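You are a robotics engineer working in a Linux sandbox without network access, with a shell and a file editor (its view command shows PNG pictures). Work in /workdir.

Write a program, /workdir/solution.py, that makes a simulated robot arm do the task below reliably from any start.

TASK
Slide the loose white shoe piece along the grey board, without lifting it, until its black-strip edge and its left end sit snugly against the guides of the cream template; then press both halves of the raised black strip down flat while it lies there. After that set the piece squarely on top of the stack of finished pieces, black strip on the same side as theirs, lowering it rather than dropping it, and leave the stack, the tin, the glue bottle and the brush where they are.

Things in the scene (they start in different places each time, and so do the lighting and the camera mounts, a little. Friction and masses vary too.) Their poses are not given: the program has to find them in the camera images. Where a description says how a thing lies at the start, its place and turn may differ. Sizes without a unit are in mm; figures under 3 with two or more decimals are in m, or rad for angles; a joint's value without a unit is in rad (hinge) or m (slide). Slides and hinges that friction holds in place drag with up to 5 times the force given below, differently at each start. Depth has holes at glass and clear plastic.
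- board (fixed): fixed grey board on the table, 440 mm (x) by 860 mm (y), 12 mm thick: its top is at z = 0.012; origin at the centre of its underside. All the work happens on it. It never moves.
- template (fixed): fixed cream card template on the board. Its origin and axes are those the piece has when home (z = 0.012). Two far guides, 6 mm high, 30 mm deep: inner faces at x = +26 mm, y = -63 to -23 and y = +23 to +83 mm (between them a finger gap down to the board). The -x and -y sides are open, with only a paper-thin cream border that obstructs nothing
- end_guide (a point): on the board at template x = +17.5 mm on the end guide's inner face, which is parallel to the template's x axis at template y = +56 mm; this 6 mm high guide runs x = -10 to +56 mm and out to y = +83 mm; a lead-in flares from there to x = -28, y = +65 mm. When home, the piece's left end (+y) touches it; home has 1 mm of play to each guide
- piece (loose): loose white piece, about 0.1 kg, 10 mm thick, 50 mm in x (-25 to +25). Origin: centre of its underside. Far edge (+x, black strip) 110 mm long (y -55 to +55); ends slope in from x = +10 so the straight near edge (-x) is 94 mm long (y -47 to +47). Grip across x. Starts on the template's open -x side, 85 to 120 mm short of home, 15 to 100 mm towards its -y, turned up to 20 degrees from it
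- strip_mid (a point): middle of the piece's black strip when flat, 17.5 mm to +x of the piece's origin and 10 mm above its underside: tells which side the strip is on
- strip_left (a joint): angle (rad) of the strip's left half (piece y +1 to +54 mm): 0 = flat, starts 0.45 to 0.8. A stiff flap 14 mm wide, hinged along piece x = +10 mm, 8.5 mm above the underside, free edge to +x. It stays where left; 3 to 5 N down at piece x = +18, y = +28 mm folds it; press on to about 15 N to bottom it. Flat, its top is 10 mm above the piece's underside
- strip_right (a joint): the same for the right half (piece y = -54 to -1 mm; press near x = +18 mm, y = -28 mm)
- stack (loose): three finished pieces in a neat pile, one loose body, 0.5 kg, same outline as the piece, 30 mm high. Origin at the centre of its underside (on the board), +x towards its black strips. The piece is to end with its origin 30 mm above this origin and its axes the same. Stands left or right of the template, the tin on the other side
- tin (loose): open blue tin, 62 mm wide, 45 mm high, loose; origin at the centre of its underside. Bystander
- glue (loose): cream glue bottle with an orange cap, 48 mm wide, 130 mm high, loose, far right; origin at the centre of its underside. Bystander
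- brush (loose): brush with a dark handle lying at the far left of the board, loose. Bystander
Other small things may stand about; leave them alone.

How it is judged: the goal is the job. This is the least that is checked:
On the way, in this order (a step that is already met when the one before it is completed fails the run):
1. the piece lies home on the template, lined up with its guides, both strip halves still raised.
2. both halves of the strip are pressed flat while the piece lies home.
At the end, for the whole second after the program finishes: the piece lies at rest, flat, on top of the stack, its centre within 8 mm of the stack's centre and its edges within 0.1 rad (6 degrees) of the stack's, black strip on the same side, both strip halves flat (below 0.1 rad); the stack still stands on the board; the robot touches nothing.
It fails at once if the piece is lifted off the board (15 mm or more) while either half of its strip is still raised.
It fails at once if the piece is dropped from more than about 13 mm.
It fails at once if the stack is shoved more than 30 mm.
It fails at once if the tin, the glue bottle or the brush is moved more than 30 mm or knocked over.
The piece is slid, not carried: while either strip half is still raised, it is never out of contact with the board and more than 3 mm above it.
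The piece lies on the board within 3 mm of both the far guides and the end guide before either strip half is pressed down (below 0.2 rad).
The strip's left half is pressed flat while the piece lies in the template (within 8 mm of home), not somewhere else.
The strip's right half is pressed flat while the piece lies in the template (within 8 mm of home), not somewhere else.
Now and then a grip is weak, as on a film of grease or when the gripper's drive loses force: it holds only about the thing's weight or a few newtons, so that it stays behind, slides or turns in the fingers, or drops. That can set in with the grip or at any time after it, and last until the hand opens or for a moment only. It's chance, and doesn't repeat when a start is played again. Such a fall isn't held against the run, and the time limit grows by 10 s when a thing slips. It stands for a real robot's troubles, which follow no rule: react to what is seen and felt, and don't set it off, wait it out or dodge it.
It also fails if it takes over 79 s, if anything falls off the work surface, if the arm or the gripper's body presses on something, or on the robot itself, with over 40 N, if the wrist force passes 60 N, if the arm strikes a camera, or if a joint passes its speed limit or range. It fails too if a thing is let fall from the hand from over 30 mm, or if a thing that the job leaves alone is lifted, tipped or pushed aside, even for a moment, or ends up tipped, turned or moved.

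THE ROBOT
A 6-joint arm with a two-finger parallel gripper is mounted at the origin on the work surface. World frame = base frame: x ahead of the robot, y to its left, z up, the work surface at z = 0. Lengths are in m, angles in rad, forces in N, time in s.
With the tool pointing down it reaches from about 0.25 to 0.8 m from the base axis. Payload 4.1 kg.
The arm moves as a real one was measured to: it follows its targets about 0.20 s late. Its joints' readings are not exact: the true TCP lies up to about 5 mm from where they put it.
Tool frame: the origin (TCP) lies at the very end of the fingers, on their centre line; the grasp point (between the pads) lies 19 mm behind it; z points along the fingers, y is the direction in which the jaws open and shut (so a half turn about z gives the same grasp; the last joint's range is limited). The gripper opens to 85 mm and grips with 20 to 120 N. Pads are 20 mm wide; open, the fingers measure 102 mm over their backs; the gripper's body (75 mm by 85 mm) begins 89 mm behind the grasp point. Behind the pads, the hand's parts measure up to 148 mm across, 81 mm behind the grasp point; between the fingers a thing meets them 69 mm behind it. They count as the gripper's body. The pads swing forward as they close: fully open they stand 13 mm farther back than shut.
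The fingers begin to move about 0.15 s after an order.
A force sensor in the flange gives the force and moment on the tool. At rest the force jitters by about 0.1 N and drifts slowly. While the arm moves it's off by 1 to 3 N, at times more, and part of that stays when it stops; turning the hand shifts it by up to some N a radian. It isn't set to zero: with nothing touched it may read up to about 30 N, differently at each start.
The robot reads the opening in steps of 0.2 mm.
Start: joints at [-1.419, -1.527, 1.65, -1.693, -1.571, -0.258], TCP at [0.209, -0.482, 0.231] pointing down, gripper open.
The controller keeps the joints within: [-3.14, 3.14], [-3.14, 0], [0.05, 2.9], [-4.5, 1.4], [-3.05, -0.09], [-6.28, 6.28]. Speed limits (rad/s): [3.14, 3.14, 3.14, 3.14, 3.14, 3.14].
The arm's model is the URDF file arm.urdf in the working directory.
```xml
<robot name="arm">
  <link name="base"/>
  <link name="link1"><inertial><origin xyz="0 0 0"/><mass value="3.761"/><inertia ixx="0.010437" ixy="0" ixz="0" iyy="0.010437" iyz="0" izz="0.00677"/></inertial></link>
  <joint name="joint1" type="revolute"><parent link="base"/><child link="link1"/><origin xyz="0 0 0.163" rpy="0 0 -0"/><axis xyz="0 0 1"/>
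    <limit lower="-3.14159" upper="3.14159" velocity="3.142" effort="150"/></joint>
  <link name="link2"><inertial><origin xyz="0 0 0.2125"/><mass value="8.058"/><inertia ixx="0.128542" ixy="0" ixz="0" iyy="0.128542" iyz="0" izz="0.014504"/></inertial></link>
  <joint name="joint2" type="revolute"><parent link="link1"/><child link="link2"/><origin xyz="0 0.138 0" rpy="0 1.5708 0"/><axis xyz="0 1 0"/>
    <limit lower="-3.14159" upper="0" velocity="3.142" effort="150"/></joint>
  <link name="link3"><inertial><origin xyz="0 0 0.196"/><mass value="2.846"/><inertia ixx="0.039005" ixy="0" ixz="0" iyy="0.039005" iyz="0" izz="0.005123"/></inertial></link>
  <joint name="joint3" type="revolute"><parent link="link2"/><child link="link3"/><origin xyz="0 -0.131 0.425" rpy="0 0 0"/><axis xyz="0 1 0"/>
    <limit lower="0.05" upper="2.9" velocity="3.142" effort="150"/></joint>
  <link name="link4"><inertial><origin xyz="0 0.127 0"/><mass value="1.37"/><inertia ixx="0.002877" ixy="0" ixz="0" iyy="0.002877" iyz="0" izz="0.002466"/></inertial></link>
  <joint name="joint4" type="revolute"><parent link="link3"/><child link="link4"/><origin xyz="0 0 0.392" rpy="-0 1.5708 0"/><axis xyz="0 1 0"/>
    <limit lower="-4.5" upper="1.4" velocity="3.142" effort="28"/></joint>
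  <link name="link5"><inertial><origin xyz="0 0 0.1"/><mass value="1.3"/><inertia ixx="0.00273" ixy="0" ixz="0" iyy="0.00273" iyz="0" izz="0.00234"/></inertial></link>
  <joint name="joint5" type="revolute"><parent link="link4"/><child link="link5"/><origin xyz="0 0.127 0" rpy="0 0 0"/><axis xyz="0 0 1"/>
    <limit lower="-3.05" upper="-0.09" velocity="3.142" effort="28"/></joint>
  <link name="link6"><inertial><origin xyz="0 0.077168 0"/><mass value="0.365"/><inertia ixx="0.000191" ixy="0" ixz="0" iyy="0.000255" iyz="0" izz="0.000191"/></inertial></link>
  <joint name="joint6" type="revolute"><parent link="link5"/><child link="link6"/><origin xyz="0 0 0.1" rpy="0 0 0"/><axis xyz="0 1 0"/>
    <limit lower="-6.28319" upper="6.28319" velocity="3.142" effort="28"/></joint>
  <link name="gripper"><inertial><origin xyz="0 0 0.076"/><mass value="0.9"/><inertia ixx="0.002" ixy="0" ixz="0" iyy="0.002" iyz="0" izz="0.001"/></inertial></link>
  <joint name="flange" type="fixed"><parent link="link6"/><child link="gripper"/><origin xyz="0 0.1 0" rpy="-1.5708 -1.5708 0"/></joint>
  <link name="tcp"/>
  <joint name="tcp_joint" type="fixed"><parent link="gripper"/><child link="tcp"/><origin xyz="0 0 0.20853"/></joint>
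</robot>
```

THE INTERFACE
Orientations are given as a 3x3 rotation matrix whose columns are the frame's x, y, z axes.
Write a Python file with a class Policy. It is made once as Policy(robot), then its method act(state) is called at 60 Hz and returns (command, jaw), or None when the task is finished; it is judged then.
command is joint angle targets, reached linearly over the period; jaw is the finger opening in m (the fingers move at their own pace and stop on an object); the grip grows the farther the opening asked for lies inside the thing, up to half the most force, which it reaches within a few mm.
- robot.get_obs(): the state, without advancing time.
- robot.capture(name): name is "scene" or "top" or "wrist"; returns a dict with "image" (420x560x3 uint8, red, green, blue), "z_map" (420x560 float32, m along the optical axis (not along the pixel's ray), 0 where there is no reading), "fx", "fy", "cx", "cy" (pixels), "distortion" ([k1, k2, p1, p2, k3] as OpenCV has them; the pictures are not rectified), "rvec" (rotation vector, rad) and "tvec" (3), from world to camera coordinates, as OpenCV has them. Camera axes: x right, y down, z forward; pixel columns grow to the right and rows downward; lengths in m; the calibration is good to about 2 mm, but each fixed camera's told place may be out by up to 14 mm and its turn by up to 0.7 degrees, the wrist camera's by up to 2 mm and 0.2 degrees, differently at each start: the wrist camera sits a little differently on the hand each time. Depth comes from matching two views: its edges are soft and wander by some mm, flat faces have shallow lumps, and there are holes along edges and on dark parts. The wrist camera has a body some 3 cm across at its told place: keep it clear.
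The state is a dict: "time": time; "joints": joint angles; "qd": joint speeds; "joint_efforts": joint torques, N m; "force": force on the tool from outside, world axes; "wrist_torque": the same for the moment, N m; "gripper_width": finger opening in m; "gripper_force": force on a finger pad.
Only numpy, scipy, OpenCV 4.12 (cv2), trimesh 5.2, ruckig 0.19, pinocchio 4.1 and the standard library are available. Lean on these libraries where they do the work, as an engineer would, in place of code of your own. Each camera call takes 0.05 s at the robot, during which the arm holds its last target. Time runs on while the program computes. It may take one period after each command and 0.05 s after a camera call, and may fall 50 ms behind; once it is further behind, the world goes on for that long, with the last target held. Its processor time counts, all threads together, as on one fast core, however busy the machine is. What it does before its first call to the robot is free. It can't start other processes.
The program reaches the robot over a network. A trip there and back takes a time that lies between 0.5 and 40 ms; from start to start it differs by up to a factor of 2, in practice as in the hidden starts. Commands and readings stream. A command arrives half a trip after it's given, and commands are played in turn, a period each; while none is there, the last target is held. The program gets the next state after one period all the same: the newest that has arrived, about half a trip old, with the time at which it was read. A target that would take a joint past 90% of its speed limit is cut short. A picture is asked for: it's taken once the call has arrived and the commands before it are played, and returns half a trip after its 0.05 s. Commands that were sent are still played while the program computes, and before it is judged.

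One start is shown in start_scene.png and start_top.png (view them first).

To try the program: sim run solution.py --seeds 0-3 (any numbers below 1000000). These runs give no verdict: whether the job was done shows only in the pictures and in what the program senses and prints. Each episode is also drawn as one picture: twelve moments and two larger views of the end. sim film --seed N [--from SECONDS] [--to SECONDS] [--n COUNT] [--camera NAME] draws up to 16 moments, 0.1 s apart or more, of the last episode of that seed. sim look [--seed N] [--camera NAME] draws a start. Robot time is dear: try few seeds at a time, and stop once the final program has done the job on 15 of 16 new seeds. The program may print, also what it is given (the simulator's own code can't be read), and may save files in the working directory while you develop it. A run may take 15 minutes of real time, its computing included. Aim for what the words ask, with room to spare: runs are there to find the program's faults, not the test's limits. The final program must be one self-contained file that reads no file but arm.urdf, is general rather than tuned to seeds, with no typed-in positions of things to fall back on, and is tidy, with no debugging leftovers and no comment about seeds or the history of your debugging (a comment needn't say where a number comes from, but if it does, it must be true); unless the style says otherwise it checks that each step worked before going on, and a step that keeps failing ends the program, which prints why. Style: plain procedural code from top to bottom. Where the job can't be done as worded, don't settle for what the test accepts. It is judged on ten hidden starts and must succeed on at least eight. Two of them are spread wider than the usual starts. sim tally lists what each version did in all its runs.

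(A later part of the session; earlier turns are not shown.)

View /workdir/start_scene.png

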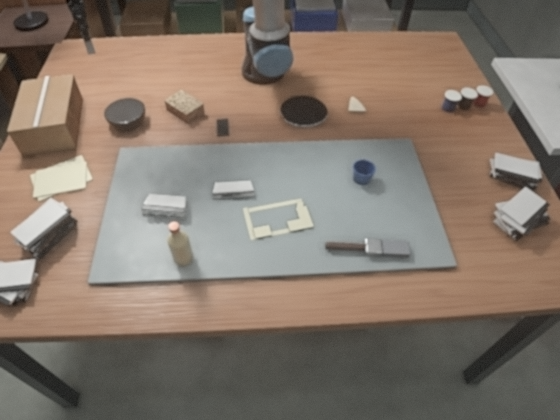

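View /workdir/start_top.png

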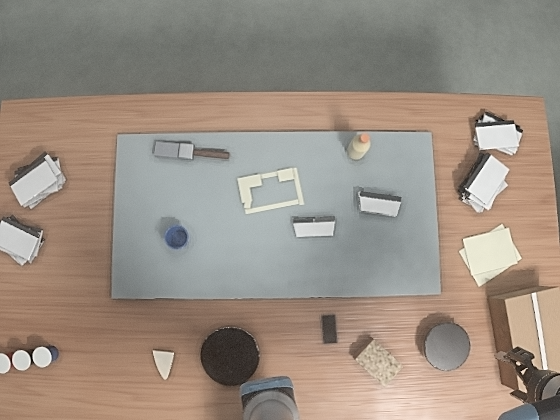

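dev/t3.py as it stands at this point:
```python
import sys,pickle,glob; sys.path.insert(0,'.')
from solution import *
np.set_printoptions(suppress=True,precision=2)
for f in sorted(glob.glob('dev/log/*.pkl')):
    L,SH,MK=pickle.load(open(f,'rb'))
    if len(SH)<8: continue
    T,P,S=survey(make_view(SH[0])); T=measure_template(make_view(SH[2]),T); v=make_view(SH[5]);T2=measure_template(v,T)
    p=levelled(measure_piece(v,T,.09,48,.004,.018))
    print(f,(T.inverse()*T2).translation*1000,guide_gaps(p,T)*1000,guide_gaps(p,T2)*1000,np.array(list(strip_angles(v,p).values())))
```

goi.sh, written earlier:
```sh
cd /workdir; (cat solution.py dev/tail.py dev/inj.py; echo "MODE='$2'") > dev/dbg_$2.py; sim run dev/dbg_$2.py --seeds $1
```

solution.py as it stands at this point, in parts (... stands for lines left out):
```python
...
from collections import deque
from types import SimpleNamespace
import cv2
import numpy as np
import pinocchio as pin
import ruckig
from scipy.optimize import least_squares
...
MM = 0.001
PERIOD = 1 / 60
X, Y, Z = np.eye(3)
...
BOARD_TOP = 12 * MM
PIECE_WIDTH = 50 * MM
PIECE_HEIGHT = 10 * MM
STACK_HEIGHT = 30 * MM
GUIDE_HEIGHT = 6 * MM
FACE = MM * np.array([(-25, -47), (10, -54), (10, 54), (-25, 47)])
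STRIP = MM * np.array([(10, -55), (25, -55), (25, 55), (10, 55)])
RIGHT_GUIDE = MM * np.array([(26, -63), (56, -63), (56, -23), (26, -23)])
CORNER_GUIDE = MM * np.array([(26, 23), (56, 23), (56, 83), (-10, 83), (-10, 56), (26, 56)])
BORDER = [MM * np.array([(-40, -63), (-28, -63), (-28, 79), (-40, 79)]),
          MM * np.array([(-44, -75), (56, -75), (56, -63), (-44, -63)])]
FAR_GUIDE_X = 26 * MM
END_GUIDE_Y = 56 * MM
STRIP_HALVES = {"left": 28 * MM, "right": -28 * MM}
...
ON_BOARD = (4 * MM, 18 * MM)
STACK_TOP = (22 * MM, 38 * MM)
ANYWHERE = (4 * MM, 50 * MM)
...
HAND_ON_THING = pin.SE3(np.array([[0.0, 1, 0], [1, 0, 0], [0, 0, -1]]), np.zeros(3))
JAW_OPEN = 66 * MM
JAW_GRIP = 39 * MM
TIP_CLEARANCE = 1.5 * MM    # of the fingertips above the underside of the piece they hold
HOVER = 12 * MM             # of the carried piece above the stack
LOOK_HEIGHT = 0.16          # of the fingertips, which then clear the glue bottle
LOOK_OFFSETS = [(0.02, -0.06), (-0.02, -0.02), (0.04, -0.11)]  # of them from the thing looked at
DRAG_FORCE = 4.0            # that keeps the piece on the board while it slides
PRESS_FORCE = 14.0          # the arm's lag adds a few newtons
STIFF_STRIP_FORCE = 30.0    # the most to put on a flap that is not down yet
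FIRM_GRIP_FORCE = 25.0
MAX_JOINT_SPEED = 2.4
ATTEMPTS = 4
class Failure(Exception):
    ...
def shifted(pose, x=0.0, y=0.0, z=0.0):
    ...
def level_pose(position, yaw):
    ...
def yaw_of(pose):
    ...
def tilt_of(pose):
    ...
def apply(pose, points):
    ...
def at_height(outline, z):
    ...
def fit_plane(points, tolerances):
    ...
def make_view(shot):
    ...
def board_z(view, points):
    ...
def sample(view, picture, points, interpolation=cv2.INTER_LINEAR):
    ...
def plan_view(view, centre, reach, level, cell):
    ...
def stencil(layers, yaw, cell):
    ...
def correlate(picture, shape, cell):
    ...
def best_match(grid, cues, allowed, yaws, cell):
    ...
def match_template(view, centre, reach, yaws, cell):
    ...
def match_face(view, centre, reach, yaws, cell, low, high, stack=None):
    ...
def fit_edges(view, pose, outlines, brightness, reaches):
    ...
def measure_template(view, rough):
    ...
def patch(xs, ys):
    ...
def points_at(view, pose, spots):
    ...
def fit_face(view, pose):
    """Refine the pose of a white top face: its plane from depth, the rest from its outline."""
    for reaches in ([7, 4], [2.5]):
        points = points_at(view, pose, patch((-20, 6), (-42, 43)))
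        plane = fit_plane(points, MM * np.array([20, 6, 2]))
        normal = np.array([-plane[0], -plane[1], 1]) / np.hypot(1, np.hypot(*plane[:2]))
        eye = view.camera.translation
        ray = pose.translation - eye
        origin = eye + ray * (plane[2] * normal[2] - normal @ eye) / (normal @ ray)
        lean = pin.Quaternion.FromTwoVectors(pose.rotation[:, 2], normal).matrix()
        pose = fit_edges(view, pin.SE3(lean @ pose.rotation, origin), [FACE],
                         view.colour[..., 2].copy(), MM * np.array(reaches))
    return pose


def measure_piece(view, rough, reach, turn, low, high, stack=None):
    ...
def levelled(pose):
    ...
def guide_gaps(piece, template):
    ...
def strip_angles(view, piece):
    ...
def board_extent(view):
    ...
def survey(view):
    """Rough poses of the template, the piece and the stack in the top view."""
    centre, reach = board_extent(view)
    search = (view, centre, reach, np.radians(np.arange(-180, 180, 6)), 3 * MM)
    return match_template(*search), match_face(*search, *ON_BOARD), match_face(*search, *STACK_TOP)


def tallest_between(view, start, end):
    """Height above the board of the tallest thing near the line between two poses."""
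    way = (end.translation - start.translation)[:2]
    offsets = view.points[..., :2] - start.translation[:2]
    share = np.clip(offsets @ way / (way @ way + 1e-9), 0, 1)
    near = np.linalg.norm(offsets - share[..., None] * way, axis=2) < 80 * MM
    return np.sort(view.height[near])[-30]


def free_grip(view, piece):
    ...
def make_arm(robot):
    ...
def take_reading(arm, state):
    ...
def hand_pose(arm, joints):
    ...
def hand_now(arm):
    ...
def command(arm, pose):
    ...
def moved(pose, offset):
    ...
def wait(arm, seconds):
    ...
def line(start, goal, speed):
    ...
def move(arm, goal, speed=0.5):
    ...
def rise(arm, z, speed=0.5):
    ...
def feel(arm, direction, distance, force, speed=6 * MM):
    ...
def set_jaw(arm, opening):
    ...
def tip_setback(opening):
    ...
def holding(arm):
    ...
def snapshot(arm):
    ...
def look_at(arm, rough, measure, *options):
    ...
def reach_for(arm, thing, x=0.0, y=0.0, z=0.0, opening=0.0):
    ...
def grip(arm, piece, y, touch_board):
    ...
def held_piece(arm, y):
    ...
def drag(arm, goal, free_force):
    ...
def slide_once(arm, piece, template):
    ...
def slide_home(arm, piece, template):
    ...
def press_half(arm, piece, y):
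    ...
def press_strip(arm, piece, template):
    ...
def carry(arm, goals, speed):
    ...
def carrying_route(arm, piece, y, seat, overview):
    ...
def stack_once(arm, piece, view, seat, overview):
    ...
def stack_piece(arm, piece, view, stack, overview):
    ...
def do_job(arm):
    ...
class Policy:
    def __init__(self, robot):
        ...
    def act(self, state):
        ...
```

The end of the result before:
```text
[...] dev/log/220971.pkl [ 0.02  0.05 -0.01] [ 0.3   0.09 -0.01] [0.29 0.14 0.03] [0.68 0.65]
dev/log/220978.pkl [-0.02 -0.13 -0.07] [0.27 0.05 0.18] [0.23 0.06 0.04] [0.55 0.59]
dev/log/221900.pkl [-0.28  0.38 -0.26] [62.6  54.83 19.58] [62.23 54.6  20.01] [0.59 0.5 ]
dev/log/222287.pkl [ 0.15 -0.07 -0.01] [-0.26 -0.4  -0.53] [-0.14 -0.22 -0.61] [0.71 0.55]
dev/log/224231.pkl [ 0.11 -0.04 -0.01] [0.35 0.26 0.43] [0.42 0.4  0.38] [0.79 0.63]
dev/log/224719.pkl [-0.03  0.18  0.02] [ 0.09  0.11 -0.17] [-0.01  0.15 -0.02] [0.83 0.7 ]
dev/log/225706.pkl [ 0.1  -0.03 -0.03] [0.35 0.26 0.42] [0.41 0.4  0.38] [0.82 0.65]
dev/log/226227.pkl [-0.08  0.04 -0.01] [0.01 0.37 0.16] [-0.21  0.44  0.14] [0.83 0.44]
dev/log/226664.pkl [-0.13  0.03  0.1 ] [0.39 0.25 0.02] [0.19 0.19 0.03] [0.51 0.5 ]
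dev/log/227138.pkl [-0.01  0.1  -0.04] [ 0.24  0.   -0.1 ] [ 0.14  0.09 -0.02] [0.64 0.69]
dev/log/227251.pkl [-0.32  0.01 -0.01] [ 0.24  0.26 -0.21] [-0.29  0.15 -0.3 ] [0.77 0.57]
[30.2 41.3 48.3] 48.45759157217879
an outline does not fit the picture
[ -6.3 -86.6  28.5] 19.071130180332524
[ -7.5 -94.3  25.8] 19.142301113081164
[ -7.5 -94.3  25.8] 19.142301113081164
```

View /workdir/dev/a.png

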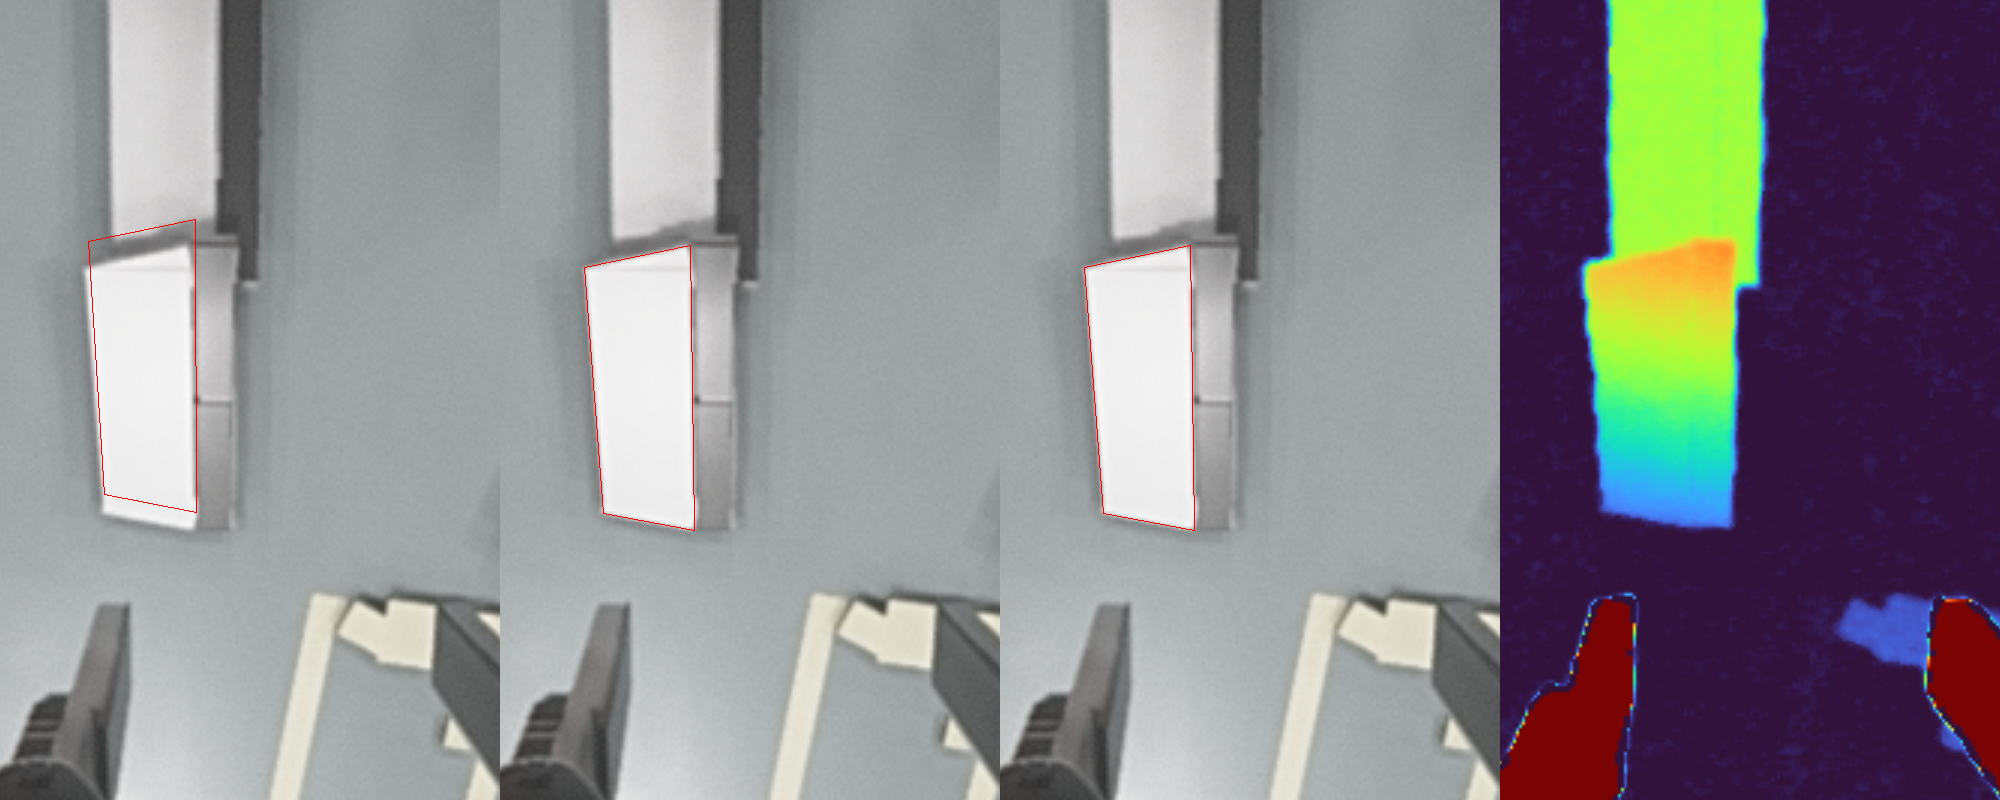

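```bash
cd /workdir; python3 - <<'E'
s=open('solution.py').read()
def rep(a,b):
    global s
    assert s.count(a)==1,(s.count(a),a); s=s.replace(a,b)
rep("([7, 4], [2.5])","([10, 5], [2.5])")
i=s.index("    search = (view"); j=s.index("def tallest_between")
s=s[:i]+'''    all_round = np.radians(np.arange(-180, 180, 6))
    template = match_template(view, centre, reach, all_round, 3 * MM)
    facing_it = yaw_of(template) + np.radians(np.arange(-48, 49, 6))
    piece = match_face(view, centre, reach, facing_it, 3 * MM, *ON_BOARD)
    stack = match_face(view, centre, reach, all_round, 3 * MM, *STACK_TOP)
    return template, piece, stack


'''+s[j:]
open('solution.py','w').write(s)
E
python3 dev/t3.py | cut -c1-70; sh dev/goi.sh 16 lean; cat solution.py
```

```text
dev/log/219382.pkl [ 0.11 -0.05 -0.05] [0.46 0.33 0.39] [0.56 0.45 0.3
dev/log/219390.pkl [0.07 0.15 0.1 ] [0.09 0.31 0.02] [0.07 0.47 0.13] 
dev/log/220619.pkl [-0.03 -0.08 -0.03] [0.24 0.11 0.1 ] [0.2  0.09 0.0
dev/log/220621.pkl [-0.02 -0.08  0.06] [0.55 0.47 0.25] [0.62 0.35 0.1
dev/log/220622.pkl [-0.1  -0.24 -0.03] [0.42 0.28 0.2 ] [ 0.24  0.27 -
dev/log/220625.pkl [-0.02 -0.11 -0.05] [0.29 0.17 0.19] [0.16 0.26 0.0
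dev/log/220971.pkl [ 0.02  0.05 -0.01] [ 0.3   0.09 -0.02] [0.3  0.14 
dev/log/220978.pkl [-0.02 -0.13 -0.07] [0.27 0.06 0.17] [0.23 0.06 0.0
dev/log/221900.pkl [-0.28  0.38 -0.26] [62.6  54.84 19.58] [62.23 54.6
dev/log/222287.pkl [ 0.15 -0.07 -0.01] [-0.26 -0.4  -0.53] [-0.14 -0.2
dev/log/224231.pkl [ 0.11 -0.04 -0.01] [0.35 0.26 0.43] [0.43 0.4  0.3
dev/log/224719.pkl [-0.03  0.18  0.02] [ 0.09  0.11 -0.17] [-0.01  0.1
dev/log/225706.pkl [ 0.1  -0.03 -0.03] [0.36 0.26 0.42] [0.42 0.4  0.3
dev/log/226227.pkl [-0.08  0.04 -0.01] [0.03 0.37 0.17] [-0.2   0.43  
dev/log/226664.pkl [-0.13  0.03  0.1 ] [0.39 0.25 0.02] [0.19 0.19 0.0
dev/log/227138.pkl [-0.01  0.1  -0.04] [ 0.24 -0.   -0.09] [ 0.13  0.0
dev/log/227251.pkl [-0.32  0.01 -0.01] [ 0.24  0.26 -0.21] [-0.29  0.1
seed 16: ran (47.39 s, 1.0 s of it while the program computed)
  peaks (forces smoothed over 0.04 s; joint_speed as a share of its limit): {'wrist_N': 25.43, 'joint_speed': 0.4}
  printed:
    19.2 gaps to the guides: [ 0.3  0.1 -0.1] mm
    30.6 strip angles: [ 0.   -0.06] rad, gaps: [-0.2 -0.7 -0.1] mm
    36.3 inject
    36.6 the piece fell from the fingers
    38.9 piece from its seat: [ -6.3 -91.1 -13.6] mm, -0.001 rad
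    45.9 Traceback (most recent call last):
      File "/workdir/dev/dbg_lean.py", line 735, in act
        try: c=super().act(st)
               ~~~~~~~~~~~^^^^
      File "/workdir/dev/dbg_lean.py", line 710, in act
        return next(self.steps, None)
      File "/workdir/dev/dbg_lean.py", line 698, in do_job
        yield from stack_piece(arm, piece, view, stack, overview)
      File "/workdir/dev/dbg_lean.py", line 677, in stack_piece
        rough = yield from stack_once(arm, piece, view, seat, overview)
                ^^^^^^^^^^^^^^^^^^^^^^^^^^^^^^^^^^^^^^^^^^^^^^^^^^^^^^^
      File "/workdir/dev/dbg_lean.py", line 662, in stack_once
        piece = yield from held_piece(arm, y)
                ^^^^^^^^^^^^^^^^^^^^^^^^^^^^^
      File "/workdir/dev/dbg_lean.py", line 528, in held_piece
        piece = measure_piece(view, expected, 0.04, 4, max(4 * MM, height - 14 * MM), height + 14 * MM)
      File "/workdir/dev/dbg_lean.py", line 288, in measure_piece
        face = match_face(view, rough.translation, reach + 0.06, yaws, 2 * MM, low, high, stack)
      File "/workdir/dev/dbg_lean.py", line 213, in match_face
        score, pose = best_match(grid, cues, (height > low) & (height < high), yaws, cell)
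                      ~~~~~~~~~~^^^^^^^^^^^^^^^^^^^^^^^^^^^^^^^^^^^^^^^^^^^^^^^^^^^^^^^^^^
      File "/workdir/dev/dbg_lean.py", line 180, in best_match
        scores = allowed * np.mean([correlate(picture, stencil(layers, yaw, cell), cell)
                                    ~~~~~~~~~^^^^^^^^^^^^^^^^^^^^^^^^^^^^^^^^^^^^^^^^^^^
      File "/workdir/dev/dbg_lean.py", line 171, in correlate
        overlap = cv2.matchTemplate(padded, shape / np.linalg.norm(shape), cv2.TM_CCORR)
    cv2.error: OpenCV(4.12.0) /io/opencv/modules/imgproc/src/templmatch.cpp:1168: error: (-215:Assertion failed) (depth == CV_8U || depth == CV_32F) && type == _templ.type() && _img.dims() <= 2 in function 'matchTemplate'
    
    
    45.9 dev/log/228653.pkl bias [ 0.6  0.  -1.4]
seed 16 drawn, picture: /workdir/pics/film_21_16.png
1 run
"""Slide the shoe piece into the template, press its strip flat, and put it on the stack.

The top camera finds things roughly, the wrist camera measures them, and every contact is made
by feel. The steps are generators that yield one (joint targets, jaw) command per period.
Lengths are in m, angles in rad, forces in N; poses are pinocchio SE3 in the base frame.
"""
from collections import deque
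from types import SimpleNamespace

import cv2
import numpy as np
import pinocchio as pin
import ruckig
from scipy.optimize import least_squares

cv2.setNumThreads(1)

MM = 0.001
PERIOD = 1 / 60
X, Y, Z = np.eye(3)

# The things, each in its own frame. Outlines run anticlockwise.
BOARD_TOP = 12 * MM
PIECE_WIDTH = 50 * MM
PIECE_HEIGHT = 10 * MM
STACK_HEIGHT = 30 * MM
GUIDE_HEIGHT = 6 * MM
FACE = MM * np.array([(-25, -47), (10, -54), (10, 54), (-25, 47)])
STRIP = MM * np.array([(10, -55), (25, -55), (25, 55), (10, 55)])
RIGHT_GUIDE = MM * np.array([(26, -63), (56, -63), (56, -23), (26, -23)])
CORNER_GUIDE = MM * np.array([(26, 23), (56, 23), (56, 83), (-10, 83), (-10, 56), (26, 56)])
BORDER = [MM * np.array([(-40, -63), (-28, -63), (-28, 79), (-40, 79)]),
          MM * np.array([(-44, -75), (56, -75), (56, -63), (-44, -63)])]
FAR_GUIDE_X = 26 * MM
END_GUIDE_Y = 56 * MM
STRIP_HALVES = {"left": 28 * MM, "right": -28 * MM}

# Heights above the board between which a white face is looked for.
ON_BOARD = (4 * MM, 18 * MM)
STACK_TOP = (22 * MM, 38 * MM)
ANYWHERE = (4 * MM, 50 * MM)

# The hand. It grips across a thing's x with the wrist camera on the thing's +y side.
HAND_ON_THING = pin.SE3(np.array([[0.0, 1, 0], [1, 0, 0], [0, 0, -1]]), np.zeros(3))
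JAW_OPEN = 66 * MM
JAW_GRIP = 39 * MM
TIP_CLEARANCE = 1.5 * MM    # of the fingertips above the underside of the piece they hold
HOVER = 12 * MM             # of the carried piece above the stack
LOOK_HEIGHT = 0.16          # of the fingertips, which then clear the glue bottle
LOOK_OFFSETS = [(0.02, -0.06), (-0.02, -0.02), (0.04, -0.11)]  # of them from the thing looked at
DRAG_FORCE = 4.0            # that keeps the piece on the board while it slides
PRESS_FORCE = 14.0          # the arm's lag adds a few newtons
STIFF_STRIP_FORCE = 30.0    # the most to put on a flap that is not down yet
FIRM_GRIP_FORCE = 25.0
MAX_JOINT_SPEED = 2.4
ATTEMPTS = 4


class Failure(Exception):
    """A step could not be done; the message says why."""


def shifted(pose, x=0.0, y=0.0, z=0.0):
    """The pose moved along its own axes."""
    return pose * pin.SE3(np.eye(3), np.array([x, y, z]))


def level_pose(position, yaw):
    return pin.SE3(pin.exp3(yaw * Z), np.array(position, float))


def yaw_of(pose):
    return np.arctan2(pose.rotation[1, 0], pose.rotation[0, 0])


def tilt_of(pose):
    return np.arccos(min(1.0, pose.rotation[2, 2]))


def apply(pose, points):
    return points @ pose.rotation.T + pose.translation


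def at_height(outline, z):
    return np.column_stack([outline, np.full(len(outline), z)])


# ---------------------------------------------------------------- seeing

def fit_plane(points, tolerances):
    """Coefficients of z = a x + b y + c, with outliers cut at each tolerance in turn."""
    design = np.column_stack([points[:, :2], np.ones(len(points))])
    plane = np.array([0.0, 0.0, np.median(points[:, 2])])
    for tolerance in tolerances:
        near = np.abs(design @ plane - points[:, 2]) < tolerance
        if near.sum() < 30:
            raise Failure("too few depth readings on a flat face")
        plane = np.linalg.lstsq(design[near], points[near, 2], rcond=None)[0]
    return plane


def make_view(shot):
    """A picture as 3-D points, heights above the board, and colours relative to the board nearby."""
    view = SimpleNamespace(
        matrix=np.array([[shot["fx"], 0, shot["cx"]], [0, shot["fy"], shot["cy"]], [0, 0, 1]]),
        distortion=np.array(shot["distortion"], float),
        rvec=np.array(shot["rvec"], float).ravel(), tvec=np.array(shot["tvec"], float).ravel())
    view.camera = pin.SE3(pin.exp3(view.rvec), view.tvec).inverse()
    depth = cv2.medianBlur(shot["z_map"], 3)
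    rays = cv2.initInverseRectificationMap(view.matrix, view.distortion, None, np.eye(3),
                                           depth.shape[::-1], cv2.CV_32FC2)[0]
    view.points = apply(view.camera, np.dstack([rays * depth[..., None], depth]))
    view.points[depth == 0] = np.nan

    image = shot["image"].astype(np.float32)
    grey = (np.abs(image[..., 0] - image[..., 2]) < 0.17 * image[..., 1]) & (image[..., 1] > 60)
    view.board = grey & (np.abs(view.points[..., 2] - BOARD_TOP) < 30 * MM)
    if view.board.sum() < 5000:
        raise Failure("the board is not in view")
    view.plane = fit_plane(view.points[view.board][::7], MM * np.array([12, 6, 3]))
    view.height = (view.points[..., 2] - board_z(view, view.points)).astype(np.float32)
    view.board &= np.abs(view.height) < 6 * MM
    colour = image / np.median(image[view.board][::7], axis=0)
    weight = view.board.astype(np.float32)
    light = (cv2.blur(colour[..., 2] * weight, (51, 51)) + 0.02) / (cv2.blur(weight, (51, 51)) + 0.02)
    view.colour = colour / cv2.blur(light, (21, 21))[..., None]
    return view


def board_z(view, points):
    return points[..., :2] @ view.plane[:2] + view.plane[2]


def sample(view, picture, points, interpolation=cv2.INTER_LINEAR):
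    """What a per-pixel map shows at a 2-D array of world points; NaN outside the picture."""
    local = apply(view.camera.inverse(), points)
    ray = local[..., :2] / local[..., 2:]
    k1, k2, _, _, k3 = view.distortion
    radius2 = np.sum(ray ** 2, axis=-1, keepdims=True)
    ray *= 1 + radius2 * (k1 + radius2 * (k2 + radius2 * k3))
    pixels = ray * np.diag(view.matrix)[:2] + view.matrix[:2, 2]
    return cv2.remap(picture, pixels.astype(np.float32), None, interpolation,
                     borderValue=(np.nan,) * 4)


def plan_view(view, centre, reach, level, cell):
    """A metric grid (rows along y, columns along x) at a level above the board, as it is seen."""
    xs, ys = (np.arange(c - r, c + r, cell) for c, r in zip(centre[:2], np.broadcast_to(reach, 2)))
    grid = np.dstack(np.meshgrid(xs, ys))
    grid = np.dstack([grid, board_z(view, grid) + level])
    colour = sample(view, view.colour, grid)
    height = sample(view, view.height, grid, cv2.INTER_NEAREST)
    colour[np.isnan(colour[..., 0]) | (height > level + 50 * MM)] = 1.0
    return grid, colour, np.nan_to_num(height)


def stencil(layers, yaw, cell):
    """Paint (outline, value) layers, turned by yaw, on a square centred on their origin."""
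    half = int((max(np.hypot(*outline.T).max() for outline, _ in layers) + 10 * MM) / cell)
    picture = np.zeros((2 * half + 1, 2 * half + 1), np.float32)
    for outline, value in layers:
        corners = outline @ pin.exp3(yaw * Z)[:2, :2].T / cell + half
        cv2.fillPoly(picture, [np.round(corners * 16).astype(np.int32)], value, shift=4)
    return picture


def correlate(picture, shape, cell):
    """How well a stencil, with a blank margin round it, agrees with a picture at each cell."""
    window = cv2.dilate(np.abs(shape), np.ones((2 * round(7 * MM / cell) + 1,) * 2))
    padded = np.pad(picture, len(shape) // 2)
    overlap = cv2.matchTemplate(padded, shape / np.linalg.norm(shape), cv2.TM_CCORR)
    power = cv2.matchTemplate(padded ** 2 + 0.002, window, cv2.TM_CCORR)  # never zero where blank
    return overlap / np.sqrt(power)


def best_match(grid, cues, allowed, yaws, cell):
    """The score and pose at which (picture, stencil layers) cues agree best in a plan view."""
    best = (-1.0, None)
    for yaw in yaws:
        scores = allowed * np.mean([correlate(picture, stencil(layers, yaw, cell), cell)
                                    for picture, layers in cues], axis=0)
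        where = np.unravel_index(np.argmax(scores), scores.shape)
        if scores[where] > best[0]:
            best = (scores[where], level_pose(grid[where], yaw))
    return best


def match_template(view, centre, reach, yaws, cell):
    """Rough pose of the template, from its cream colour."""
    grid, colour, height = plan_view(view, centre, reach, GUIDE_HEIGHT, cell)
    cream = np.clip((colour[..., 1] - colour[..., 2]) / 0.1, 0, 1)
    cream *= (colour[..., 2] > 0.85) & (np.abs(height) < 15 * MM)
    layers = [(outline, 1) for outline in [RIGHT_GUIDE, CORNER_GUIDE] + BORDER]
    score, pose = best_match(grid, [(cream, layers)], 1, yaws, cell)
    if score < 0.4:
        raise Failure("the template is not to be seen")
    return shifted(pose, z=-GUIDE_HEIGHT)


def match_face(view, centre, reach, yaws, cell, low, high, stack=None):
    """Rough pose of a white face with a black strip, between two heights above the board.

    If the stack's pose is given, its own top face is passed over.
    """
    grid, colour, height = plan_view(view, centre, reach, (low + high) / 2, cell)
    height = cv2.medianBlur(height, 5)
    raised = np.clip((height - low) / (5 * MM), 0, 1)
    if stack is not None:
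        on_stack = (np.abs(apply(stack.inverse(), grid)[..., :2]) < [28 * MM, 58 * MM]).all(axis=2)
        raised[on_stack & (height < STACK_HEIGHT + 3 * MM)] = 0
    shade = np.clip(colour[..., 2] - 1, -0.35, 0.35) * (raised > 0)
    cues = [(shade, [(FACE, 1), (STRIP, -1)]), (raised, [(FACE, 1), (STRIP, 1)])]
    score, pose = best_match(grid, cues, (height > low) & (height < high), yaws, cell)
    if score < 0.45:
        raise Failure("no white piece is to be seen where one should be")
    return pose


def fit_edges(view, pose, outlines, brightness, reaches):
    """Refine a pose in its own plane so that the outlines lie on bright-to-dark edges."""
    spots, normals = [], []
    for outline in outlines:
        for start, end in zip(outline, np.roll(outline, -1, axis=0)):
            length = np.linalg.norm(end - start)
            along = (end - start) / length
            for distance in np.arange(3 * MM, length - 2.5 * MM, 1.5 * MM):
                spots.append(start + distance * along)
                normals.append([along[1], -along[0]])
    spots, normals = at_height(spots, 0), at_height(normals, 0)
    jacobian = np.column_stack([normals[:, :2], np.cross(spots, normals)[:, 2]])
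    for reach in reaches:
        steps = np.arange(-reach, reach, 0.2 * MM)
        lines = apply(pose, spots[:, None] + steps[:, None] * normals[:, None])
        profiles = sample(view, brightness, lines)
        slopes = -np.gradient(cv2.GaussianBlur(profiles, (13, 1), 3), axis=1)
        hidden = sample(view, view.points[..., 2].astype(np.float32), lines) > lines[..., 2] + 20 * MM
        seen = ~(hidden | np.isnan(slopes)).any(axis=1) & (slopes.max(axis=1) > 0.008)
        if seen.mean() < 0.3:
            raise Failure("too little of an outline is in view")
        offsets = steps[np.argmax(slopes[seen], axis=1)]
        fit = least_squares(lambda p: (jacobian[seen] @ p - offsets) / MM, np.zeros(3),
                            loss="cauchy", f_scale=reach / MM / 6, x_scale=[MM, MM, 0.02])
        pose = pose * level_pose([fit.x[0], fit.x[1], 0], fit.x[2])
    if np.sum(np.abs(fit.fun) < 1) < 0.3 * len(spots):
        raise Failure("an outline does not fit the picture")
    return pose


def measure_template(view, rough):
    """Pose of the template in a wrist view."""
< truncated lines 308-417 >
...by touch, takes a place seen by the wrist camera to where the hand finds it.
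    """
    model = pin.buildModelFromUrdf("arm.urdf")
    arm = SimpleNamespace(robot=robot, model=model, data=model.createData(),
                          tcp=model.getFrameId("tcp"), forces=deque(maxlen=3),
                          jaw=JAW_OPEN, bias=np.zeros(3))
    take_reading(arm, robot.get_obs())
    arm.joints = np.array(arm.state["joints"], float)
    arm.target = hand_pose(arm, arm.joints)
    return arm


def take_reading(arm, state):
    arm.state = state
    arm.forces.append(np.array(state["force"]))
    arm.force = np.mean(arm.forces, axis=0)


def hand_pose(arm, joints):
    pin.framesForwardKinematics(arm.model, arm.data, np.asarray(joints, float))
    return arm.data.oMf[arm.tcp] * HAND_ON_THING


def hand_now(arm):
    return hand_pose(arm, arm.state["joints"])


def command(arm, pose):
    """The command for a hand pose close to the previous one."""
    joints = arm.joints
    for _ in range(3):
        now = hand_pose(arm, joints)
        error = np.concatenate([pose.translation - now.translation,
                                pin.log3(pose.rotation @ now.rotation.T)])
        jacobian = pin.computeFrameJacobian(arm.model, arm.data, joints, arm.tcp,
                                            pin.LOCAL_WORLD_ALIGNED)
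        joints = joints + np.linalg.solve(jacobian, error)
    if np.abs(joints - arm.joints).max() > 0.15:
        raise Failure("a hand pose is out of reach")
    arm.joints, arm.target = joints, pose
    return joints, arm.jaw


def moved(pose, offset):
    """The pose moved along the world's axes."""
    return pin.SE3(pose.rotation, pose.translation + offset)


def wait(arm, seconds):
    for _ in range(round(seconds / PERIOD)):
        yield arm.joints, arm.jaw


def line(start, goal, speed):
    """Hand poses, a period apart, along a smooth straight move."""
    shift = goal.translation - start.translation
    turn = pin.log3(goal.rotation @ start.rotation.T)
    length = max(np.linalg.norm(shift), 0.3 * np.linalg.norm(turn), 1e-6)
    limits = ruckig.InputParameter(1)
    limits.target_position = [length]
    limits.max_velocity, limits.max_acceleration, limits.max_jerk = [speed], [3 * speed], [25 * speed]
    profile = ruckig.Trajectory(1)
    ruckig.Ruckig(1).calculate(limits, profile)
    for time in np.arange(PERIOD, profile.duration + PERIOD, PERIOD):
        share = profile.at_time(min(time, profile.duration))[0][0] / length
        yield pin.SE3(pin.exp3(share * turn) @ start.rotation, start.translation + share * shift)


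def move(arm, goal, speed=0.5):
    """A straight move, slowed wherever a joint would turn too fast."""
    for pose in line(arm.target, goal, speed):
        before = arm.joints
        joints, jaw = command(arm, pose)
        periods = 1 + int(np.abs(joints - before).max() / (MAX_JOINT_SPEED * PERIOD))
        for step in np.linspace(before, joints, periods + 1)[1:]:
            yield step, jaw


def rise(arm, z, speed=0.5):
    """Straight up to at least a height."""
    yield from move(arm, moved(arm.target, max(0.0, z - arm.target.translation[2]) * Z), speed)


def feel(arm, direction, distance, force, speed=6 * MM):
    """Creep until something resists with a force. Whether it did; the hand stays where it was felt."""
    yield from wait(arm, 0.35)
    start, zero = arm.target, arm.force
    for travel in np.arange(0, distance + 0.25 * speed, speed * PERIOD):
        yield command(arm, moved(start, min(travel, distance) * direction))
        if (zero - arm.force) @ direction > force:
            reached = (hand_now(arm).translation - start.translation) @ direction
            yield command(arm, moved(start, reached * direction))
            return True
    return False


def set_jaw(arm, opening):
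    """Move the fingers and wait until they have stopped."""
    arm.jaw = opening
    yield from wait(arm, 0.3)
    for _ in range(15):
        before = arm.state["gripper_width"]
        yield from wait(arm, 0.1)
        if abs(arm.state["gripper_width"] - before) < 0.3 * MM:
            return


def tip_setback(opening):
    """How far behind the TCP the fingertips stand at an opening."""
    return 13 * MM * (opening / (85 * MM)) ** 2.4


def holding(arm):
    return JAW_GRIP + 3 * MM < arm.state["gripper_width"] < PIECE_WIDTH + 4 * MM


def snapshot(arm):
    yield from wait(arm, 0.35)
    shot = arm.robot.capture("wrist")
    take_reading(arm, arm.robot.get_obs())
    return make_view(shot)


def look_at(arm, rough, measure, *options):
    """Measure a thing from above, from another spot if need be. Returns its pose and the view."""
    yield from rise(arm, LOOK_HEIGHT - 0.01)
    above = level_pose([*rough.translation[:2], LOOK_HEIGHT], yaw_of(rough))
    for offset in LOOK_OFFSETS:
        yield from move(arm, shifted(above, *offset))
        try:
            view = yield from snapshot(arm)
            return measure(view, rough, *options), view
        except Failure as failure:
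            reason = failure
    raise reason


def reach_for(arm, thing, x=0.0, y=0.0, z=0.0, opening=0.0):
    """The hand pose that puts the fingertips, at an opening, on a point of a thing."""
    return shifted(thing, *(arm.bias + [x, y, z - tip_setback(opening)]))


# ---------------------------------------------------------------- the job

def grip(arm, piece, y, touch_board):
    """Close the fingers across the piece. Returns the force read while the hand was still free."""
    arm.jaw = JAW_OPEN
    yield from move(arm, reach_for(arm, piece, 0, y, 28 * MM, JAW_OPEN))
    yield from move(arm, reach_for(arm, piece, 0, y, TIP_CLEARANCE + 4 * MM, PIECE_WIDTH), 0.1)
    if touch_board:
        if not (yield from feel(arm, -Z, 20 * MM, 4, 8 * MM)):
            raise Failure("the fingers did not find the board")
        arm.bias[2] = (piece.inverse() * arm.target).translation[2] + tip_setback(JAW_OPEN)
        yield from move(arm, reach_for(arm, piece, 0, y, TIP_CLEARANCE, PIECE_WIDTH), 0.1)
    else:
        yield from feel(arm, -piece.rotation[:, 2], 4 * MM, 5, 8 * MM)
    yield from wait(arm, 0.25)
    free_force = arm.force
    yield from set_jaw(arm, JAW_GRIP)
    return free_force


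def held_piece(arm, y):
    """Pose of the piece as seen between the fingers, gripped at y; None if it is not there."""
    view = yield from snapshot(arm)
    expected = hand_now(arm) * reach_for(arm, pin.SE3.Identity(), 0, y, TIP_CLEARANCE, PIECE_WIDTH).inverse()
    height = expected.translation[2] + PIECE_HEIGHT - board_z(view, expected.translation)
    try:
        piece = measure_piece(view, expected, 0.04, 4, max(4 * MM, height - 14 * MM), height + 14 * MM)
    except Failure:
        return None
    return piece if holding(arm) else None


def drag(arm, goal, free_force):
    """Move along the board, keeping the held piece lightly pressed on it."""
    start = arm.target
    goal = moved(goal, (start.translation[2] - goal.translation[2]) * Z)
    lift = 0.0
    for pose in line(start, goal, 0.07):
        excess = (arm.force - free_force)[2] - DRAG_FORCE
        lift = np.clip(lift + 0.2 * MM * excess * PERIOD, -2 * MM, 1.2 * MM)
        yield command(arm, moved(pose, lift * Z))


def slide_once(arm, piece, template):
    """Grip the piece, slide it in and butt it against the guides. Returns about where it is then."""
    free_force = yield from grip(arm, piece, 0.0, touch_board=True)
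    if not holding(arm):
        print("the fingers missed the piece")
        return piece

    # Line up in front of the template, and see there whether the piece came along.
    x = np.clip((template.inverse() * piece).translation[0], -55 * MM, -4 * MM)
    yield from drag(arm, reach_for(arm, template, x, -4 * MM), free_force)
    piece = yield from held_piece(arm, 0.0)
    in_hand = None if piece is None else hand_now(arm).inverse() * piece
    if in_hand is None or abs(in_hand.translation[1]) > 4 * MM or abs(yaw_of(in_hand)) > 0.04:
        print("the piece slipped in the fingers")
        return shifted(template, x, -30 * MM)

    arm.bias[0] = -in_hand.translation[0]
    yield from drag(arm, reach_for(arm, template, -3 * MM, -3 * MM - in_hand.translation[1]), free_force)
    for axis in template.rotation.T[:2]:
        if (yield from feel(arm, axis, 7 * MM, 7)):
            yield from move(arm, moved(arm.target, -0.4 * MM * axis), 0.05)
    return template


def slide_home(arm, piece, template):
    """Bring the piece snugly against the guides; returns its pose there."""
    for _ in range(ATTEMPTS):
        rough = yield from slide_once(arm, piece, template)
        yield from set_jaw(arm, JAW_OPEN)
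        piece, _ = yield from look_at(arm, rough, measure_piece, 0.09, 48, *ON_BOARD)
        gaps = guide_gaps(piece, template)
        print(f"gaps to the guides: {np.round(gaps / MM, 1)} mm")
        if np.abs(gaps).max() < 1.8 * MM and tilt_of(piece) < 0.04:
            return piece
    raise Failure("the piece would not sit against the guides")


def press_half(arm, piece, y):
    """Fold one half of the strip with the shut fingers, and bottom it.

    The flap's edge swings towards the guides as it folds, so the stroke slants that way too;
    a straight one would drag the piece out of the template.
    """
    flat = reach_for(arm, piece, 21 * MM, y, PIECE_HEIGHT)
    start = shifted(flat, x=-7.5 * MM, z=13 * MM)
    yield from move(arm, shifted(start, z=5 * MM))
    yield from move(arm, start, 0.1)
    yield from wait(arm, 0.2)
    free_force = arm.force
    for pose in [*line(start, flat, 10 * MM), *line(flat, shifted(flat, z=-7 * MM), 2.5 * MM)]:
        yield command(arm, pose)
        is_down = hand_now(arm).translation[2] < flat.translation[2] - 0.2 * MM
        if (arm.force - free_force)[2] > (PRESS_FORCE if is_down else STIFF_STRIP_FORCE):
            break
    yield from move(arm, moved(arm.target, 20 * MM * Z), 0.15)


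def press_strip(arm, piece, template):
    """Press both halves flat while the piece is home; returns its pose and the view of it."""
    raised = list(STRIP_HALVES)
    for _ in range(ATTEMPTS):
        arm.jaw = 0.0
        for side in raised:
            yield from press_half(arm, piece, STRIP_HALVES[side])
        arm.jaw = JAW_OPEN
        piece, view = yield from look_at(arm, piece, measure_piece, 0.02, 8, *ON_BOARD)
        angles = strip_angles(view, piece)
        gaps = guide_gaps(piece, template)
        print(f"strip angles: {np.round(list(angles.values()), 2)} rad, gaps: {np.round(gaps / MM, 1)} mm")
        raised = [side for side in angles if angles[side] > 0.08]
        if not raised:
            return piece, view
        if np.abs(gaps).max() > 3 * MM:
            piece = yield from slide_home(arm, piece, template)
    raise Failure("the strip would not lie flat")


def carry(arm, goals, speed):
    """Move with the piece through some poses, stopping if it is lost. Whether it is still held."""
    for goal in goals:
        for pose in line(arm.target, goal, speed):
            if not holding(arm):
                return False
            yield command(arm, pose)
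    return holding(arm)


def carrying_route(arm, piece, y, seat, overview):
    """Hand poses that lift and level the piece gripped at y, and those on to above the stack.

    The way comes in over the stack's end, because a piece that fell on its side could end up on
    edge. It stops a little to the camera's side, where the piece hides the stack's white face.
    """
    side = (seat.inverse() * piece).translation[1]
    places = [shifted(seat, y=np.clip(side, -0.125, 0.125)), shifted(seat, y=8 * MM)]
    tallest = max(tallest_between(overview, piece, places[0]), tallest_between(overview, *places))
    extra = max(0.0, tallest - STACK_HEIGHT - 8 * MM)
    way = [reach_for(arm, place, 0, y, HOVER + TIP_CLEARANCE + extra, PIECE_WIDTH) for place in places]
    lifted = moved(arm.target, max(way[0].translation[2] - arm.target.translation[2], 8 * MM) * Z)
    return [lifted, level_pose(lifted.translation, yaw_of(lifted))], way + [moved(way[1], -extra * Z)]


def stack_once(arm, piece, view, seat, overview):
    """Pick the piece up and lower it onto its seat on the stack. Returns about where it is then."""
    if tilt_of(piece) > 0.65:
        raise Failure("the piece lies too steeply to be picked up")
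    y = free_grip(view, piece)
    yield from grip(arm, shifted(piece, x=-0.5 * MM), y, touch_board=False)
    if not holding(arm) or arm.state["gripper_force"] < FIRM_GRIP_FORCE:
        print("the fingers have no firm hold of the piece")
        return piece

    lift, way = carrying_route(arm, piece, y, seat, overview)
    if not ((yield from carry(arm, lift, 0.12)) and (yield from carry(arm, way, 0.25))):
        print("the piece fell from the fingers")
        return hand_now(arm)

    piece = yield from held_piece(arm, y)
    seated = reach_for(arm, seat, 0, y, TIP_CLEARANCE, PIECE_WIDTH)
    if piece is not None:
        seated = seat * piece.inverse() * hand_now(arm)
    if (yield from carry(arm, [moved(seated, HOVER * Z), moved(seated, 3 * MM * Z)], 0.1)):
        yield from feel(arm, -Z, 7 * MM, 3.5)
    else:
        print("the piece fell from the fingers")
    return seat


def stack_piece(arm, piece, view, stack, overview):
    """Put the piece squarely on the stack, picking it up again wherever it ends up otherwise."""
    seat = shifted(stack, z=STACK_HEIGHT)
    for _ in range(ATTEMPTS):
        rough = yield from stack_once(arm, piece, view, seat, overview)
        yield from set_jaw(arm, JAW_OPEN)
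        piece, view = yield from look_at(arm, rough, measure_piece, 0.1, 88, *ANYWHERE, stack)
        error = seat.inverse() * piece
        print(f"piece from its seat: {np.round(error.translation / MM, 1)} mm, {yaw_of(error):.3f} rad")
        if np.linalg.norm(error.translation) < 4.5 * MM and max(abs(yaw_of(error)), tilt_of(error)) < 0.05:
            return
    raise Failure("the piece would not lie squarely on the stack")


def do_job(arm):
    overview = make_view(arm.robot.capture("top"))
    template, piece, stack = survey(overview)

    top_piece, _ = yield from look_at(arm, stack, measure_piece, 0.04, 12, *STACK_TOP)
    stack = shifted(top_piece, z=PIECE_HEIGHT - STACK_HEIGHT)
    template, _ = yield from look_at(arm, template, measure_template)
    piece, _ = yield from look_at(arm, piece, measure_piece, 0.04, 12, *ON_BOARD)

    piece = yield from slide_home(arm, piece, template)
    piece, view = yield from press_strip(arm, piece, template)
    yield from stack_piece(arm, piece, view, stack, overview)
    print("done")


class Policy:
    def __init__(self, robot):
        self.arm = make_arm(robot)
        self.steps = do_job(self.arm)

    def act(self, state):
        take_reading(self.arm, state)
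        try:
            return next(self.steps, None)
        except Failure as failure:
            print(f"giving up: {failure}")
            return None
```

```bash
cd /workdir; python3 - <<'E'
s=open('solution.py').read()
def rep(a,b):
    global s
    assert s.count(a)==1,(s.count(a),a); s=s.replace(a,b)
rep("np.pad(picture, len(shape) // 2)","np.pad(picture.astype(np.float32), len(shape) // 2)")
i=s.index("    local = apply(view.camera.inverse()"); j=s.index("def plan_view")
s=s[:i]+'''    pixels = cv2.projectPoints(points.reshape(-1, 3), view.rvec, view.tvec, view.matrix, view.distortion)[0]
    pixels = pixels.reshape(*points.shape[:2], 2).astype(np.float32)
    return cv2.remap(picture, pixels, None, interpolation, borderValue=(np.nan,) * 4)


'''+s[j:]
i=s.index("TIP_CLEARANCE ="); j=s.index("class Failure")
s=s[:i]+'''TIP_CLEARANCE = 1.5 * MM    # fingertips above the underside of the piece they hold
HOVER = 12 * MM             # carried piece above the stack
LOOK_HEIGHT = 0.16          # fingertips when looking, clear of the glue bottle
LOOK_OFFSETS = [(0.02, -0.06), (-0.02, -0.02), (0.04, -0.11)]  # hand from the thing it looks at
DRAG_FORCE = 4.0            # keeps the piece on the board while it slides
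PRESS_FORCE = 14.0          # bottoms a flap; the arm's lag adds a few newtons
STIFF_STRIP_FORCE = 30.0    # the most to put on a flap that is not down yet
FIRM_GRIP_FORCE = 25.0      # the least to lift the piece with
MAX_JOINT_SPEED = 2.4
ATTEMPTS = 4


'''+s[j:]
rep('''    expected = hand_now(arm) * reach_for(arm, pin.SE3.Identity(), 0, y, TIP_CLEARANCE, PIECE_WIDTH).inverse()
''','''    hand_on_piece = reach_for(arm, pin.SE3.Identity(), 0, y, TIP_CLEARANCE, PIECE_WIDTH)
    expected = hand_now(arm) * hand_on_piece.inverse()
''')
rep('''def rise(arm, z, speed=0.5):
    """Straight up to at least a height."""
    yield from move(arm, moved(arm.target, max(0.0, z - arm.target.translation[2]) * Z), speed)


''','')
rep("    yield from rise(arm, LOOK_HEIGHT - 0.01)\n","    rise = max(0.0, LOOK_HEIGHT - 0.01 - arm.target.translation[2])\n    yield from move(arm, moved(arm.target, rise * Z))\n")
rep("because a piece that fell on its side could end up on\n    edge. It stops a little to the camera's side, where the piece hides the stack's white face.","because a piece that fell on the stack's long side\n    could end up on edge. It stops a little towards the camera, where the piece hides the stack.")
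rep("print(f\"strip angles: {np.round(list(angles.values()), 2)} rad, gaps: {np.round(gaps / MM, 1)} mm\")","print(f\"strip angles: {np.round([*angles.values()], 2)} rad, gaps: {np.round(gaps / MM, 1)} mm\")")
open('solution.py','w').write(s)
E
awk 'length>110' solution.py; sh dev/goi.sh 16 lean
```

```text
seed 16: ran (52.11 s, 1.25 s of it while the program computed)
  peaks (forces smoothed over 0.04 s; joint_speed as a share of its limit): {'wrist_N': 27.32, 'joint_speed': 0.4}
  printed:
    19.4 gaps to the guides: [ 0.2 -0.  -0.1] mm
    30.8 strip angles: [ 0.02 -0.06] rad, gaps: [-0.3 -0.6 -0. ] mm
    36.5 inject
    36.8 the piece fell from the fingers
    39.1 piece from its seat: [ -9.3 -90.9 -13.7] mm, -0.048 rad
    50.5 piece from its seat: [0.4 0.5 0.1] mm, -0.002 rad
    50.5 done
    50.5 dev/log/229478.pkl bias [ 0.6  0.  -1.4]
seed 16 drawn, picture: /workdir/pics/film_22_16.png
1 run
```

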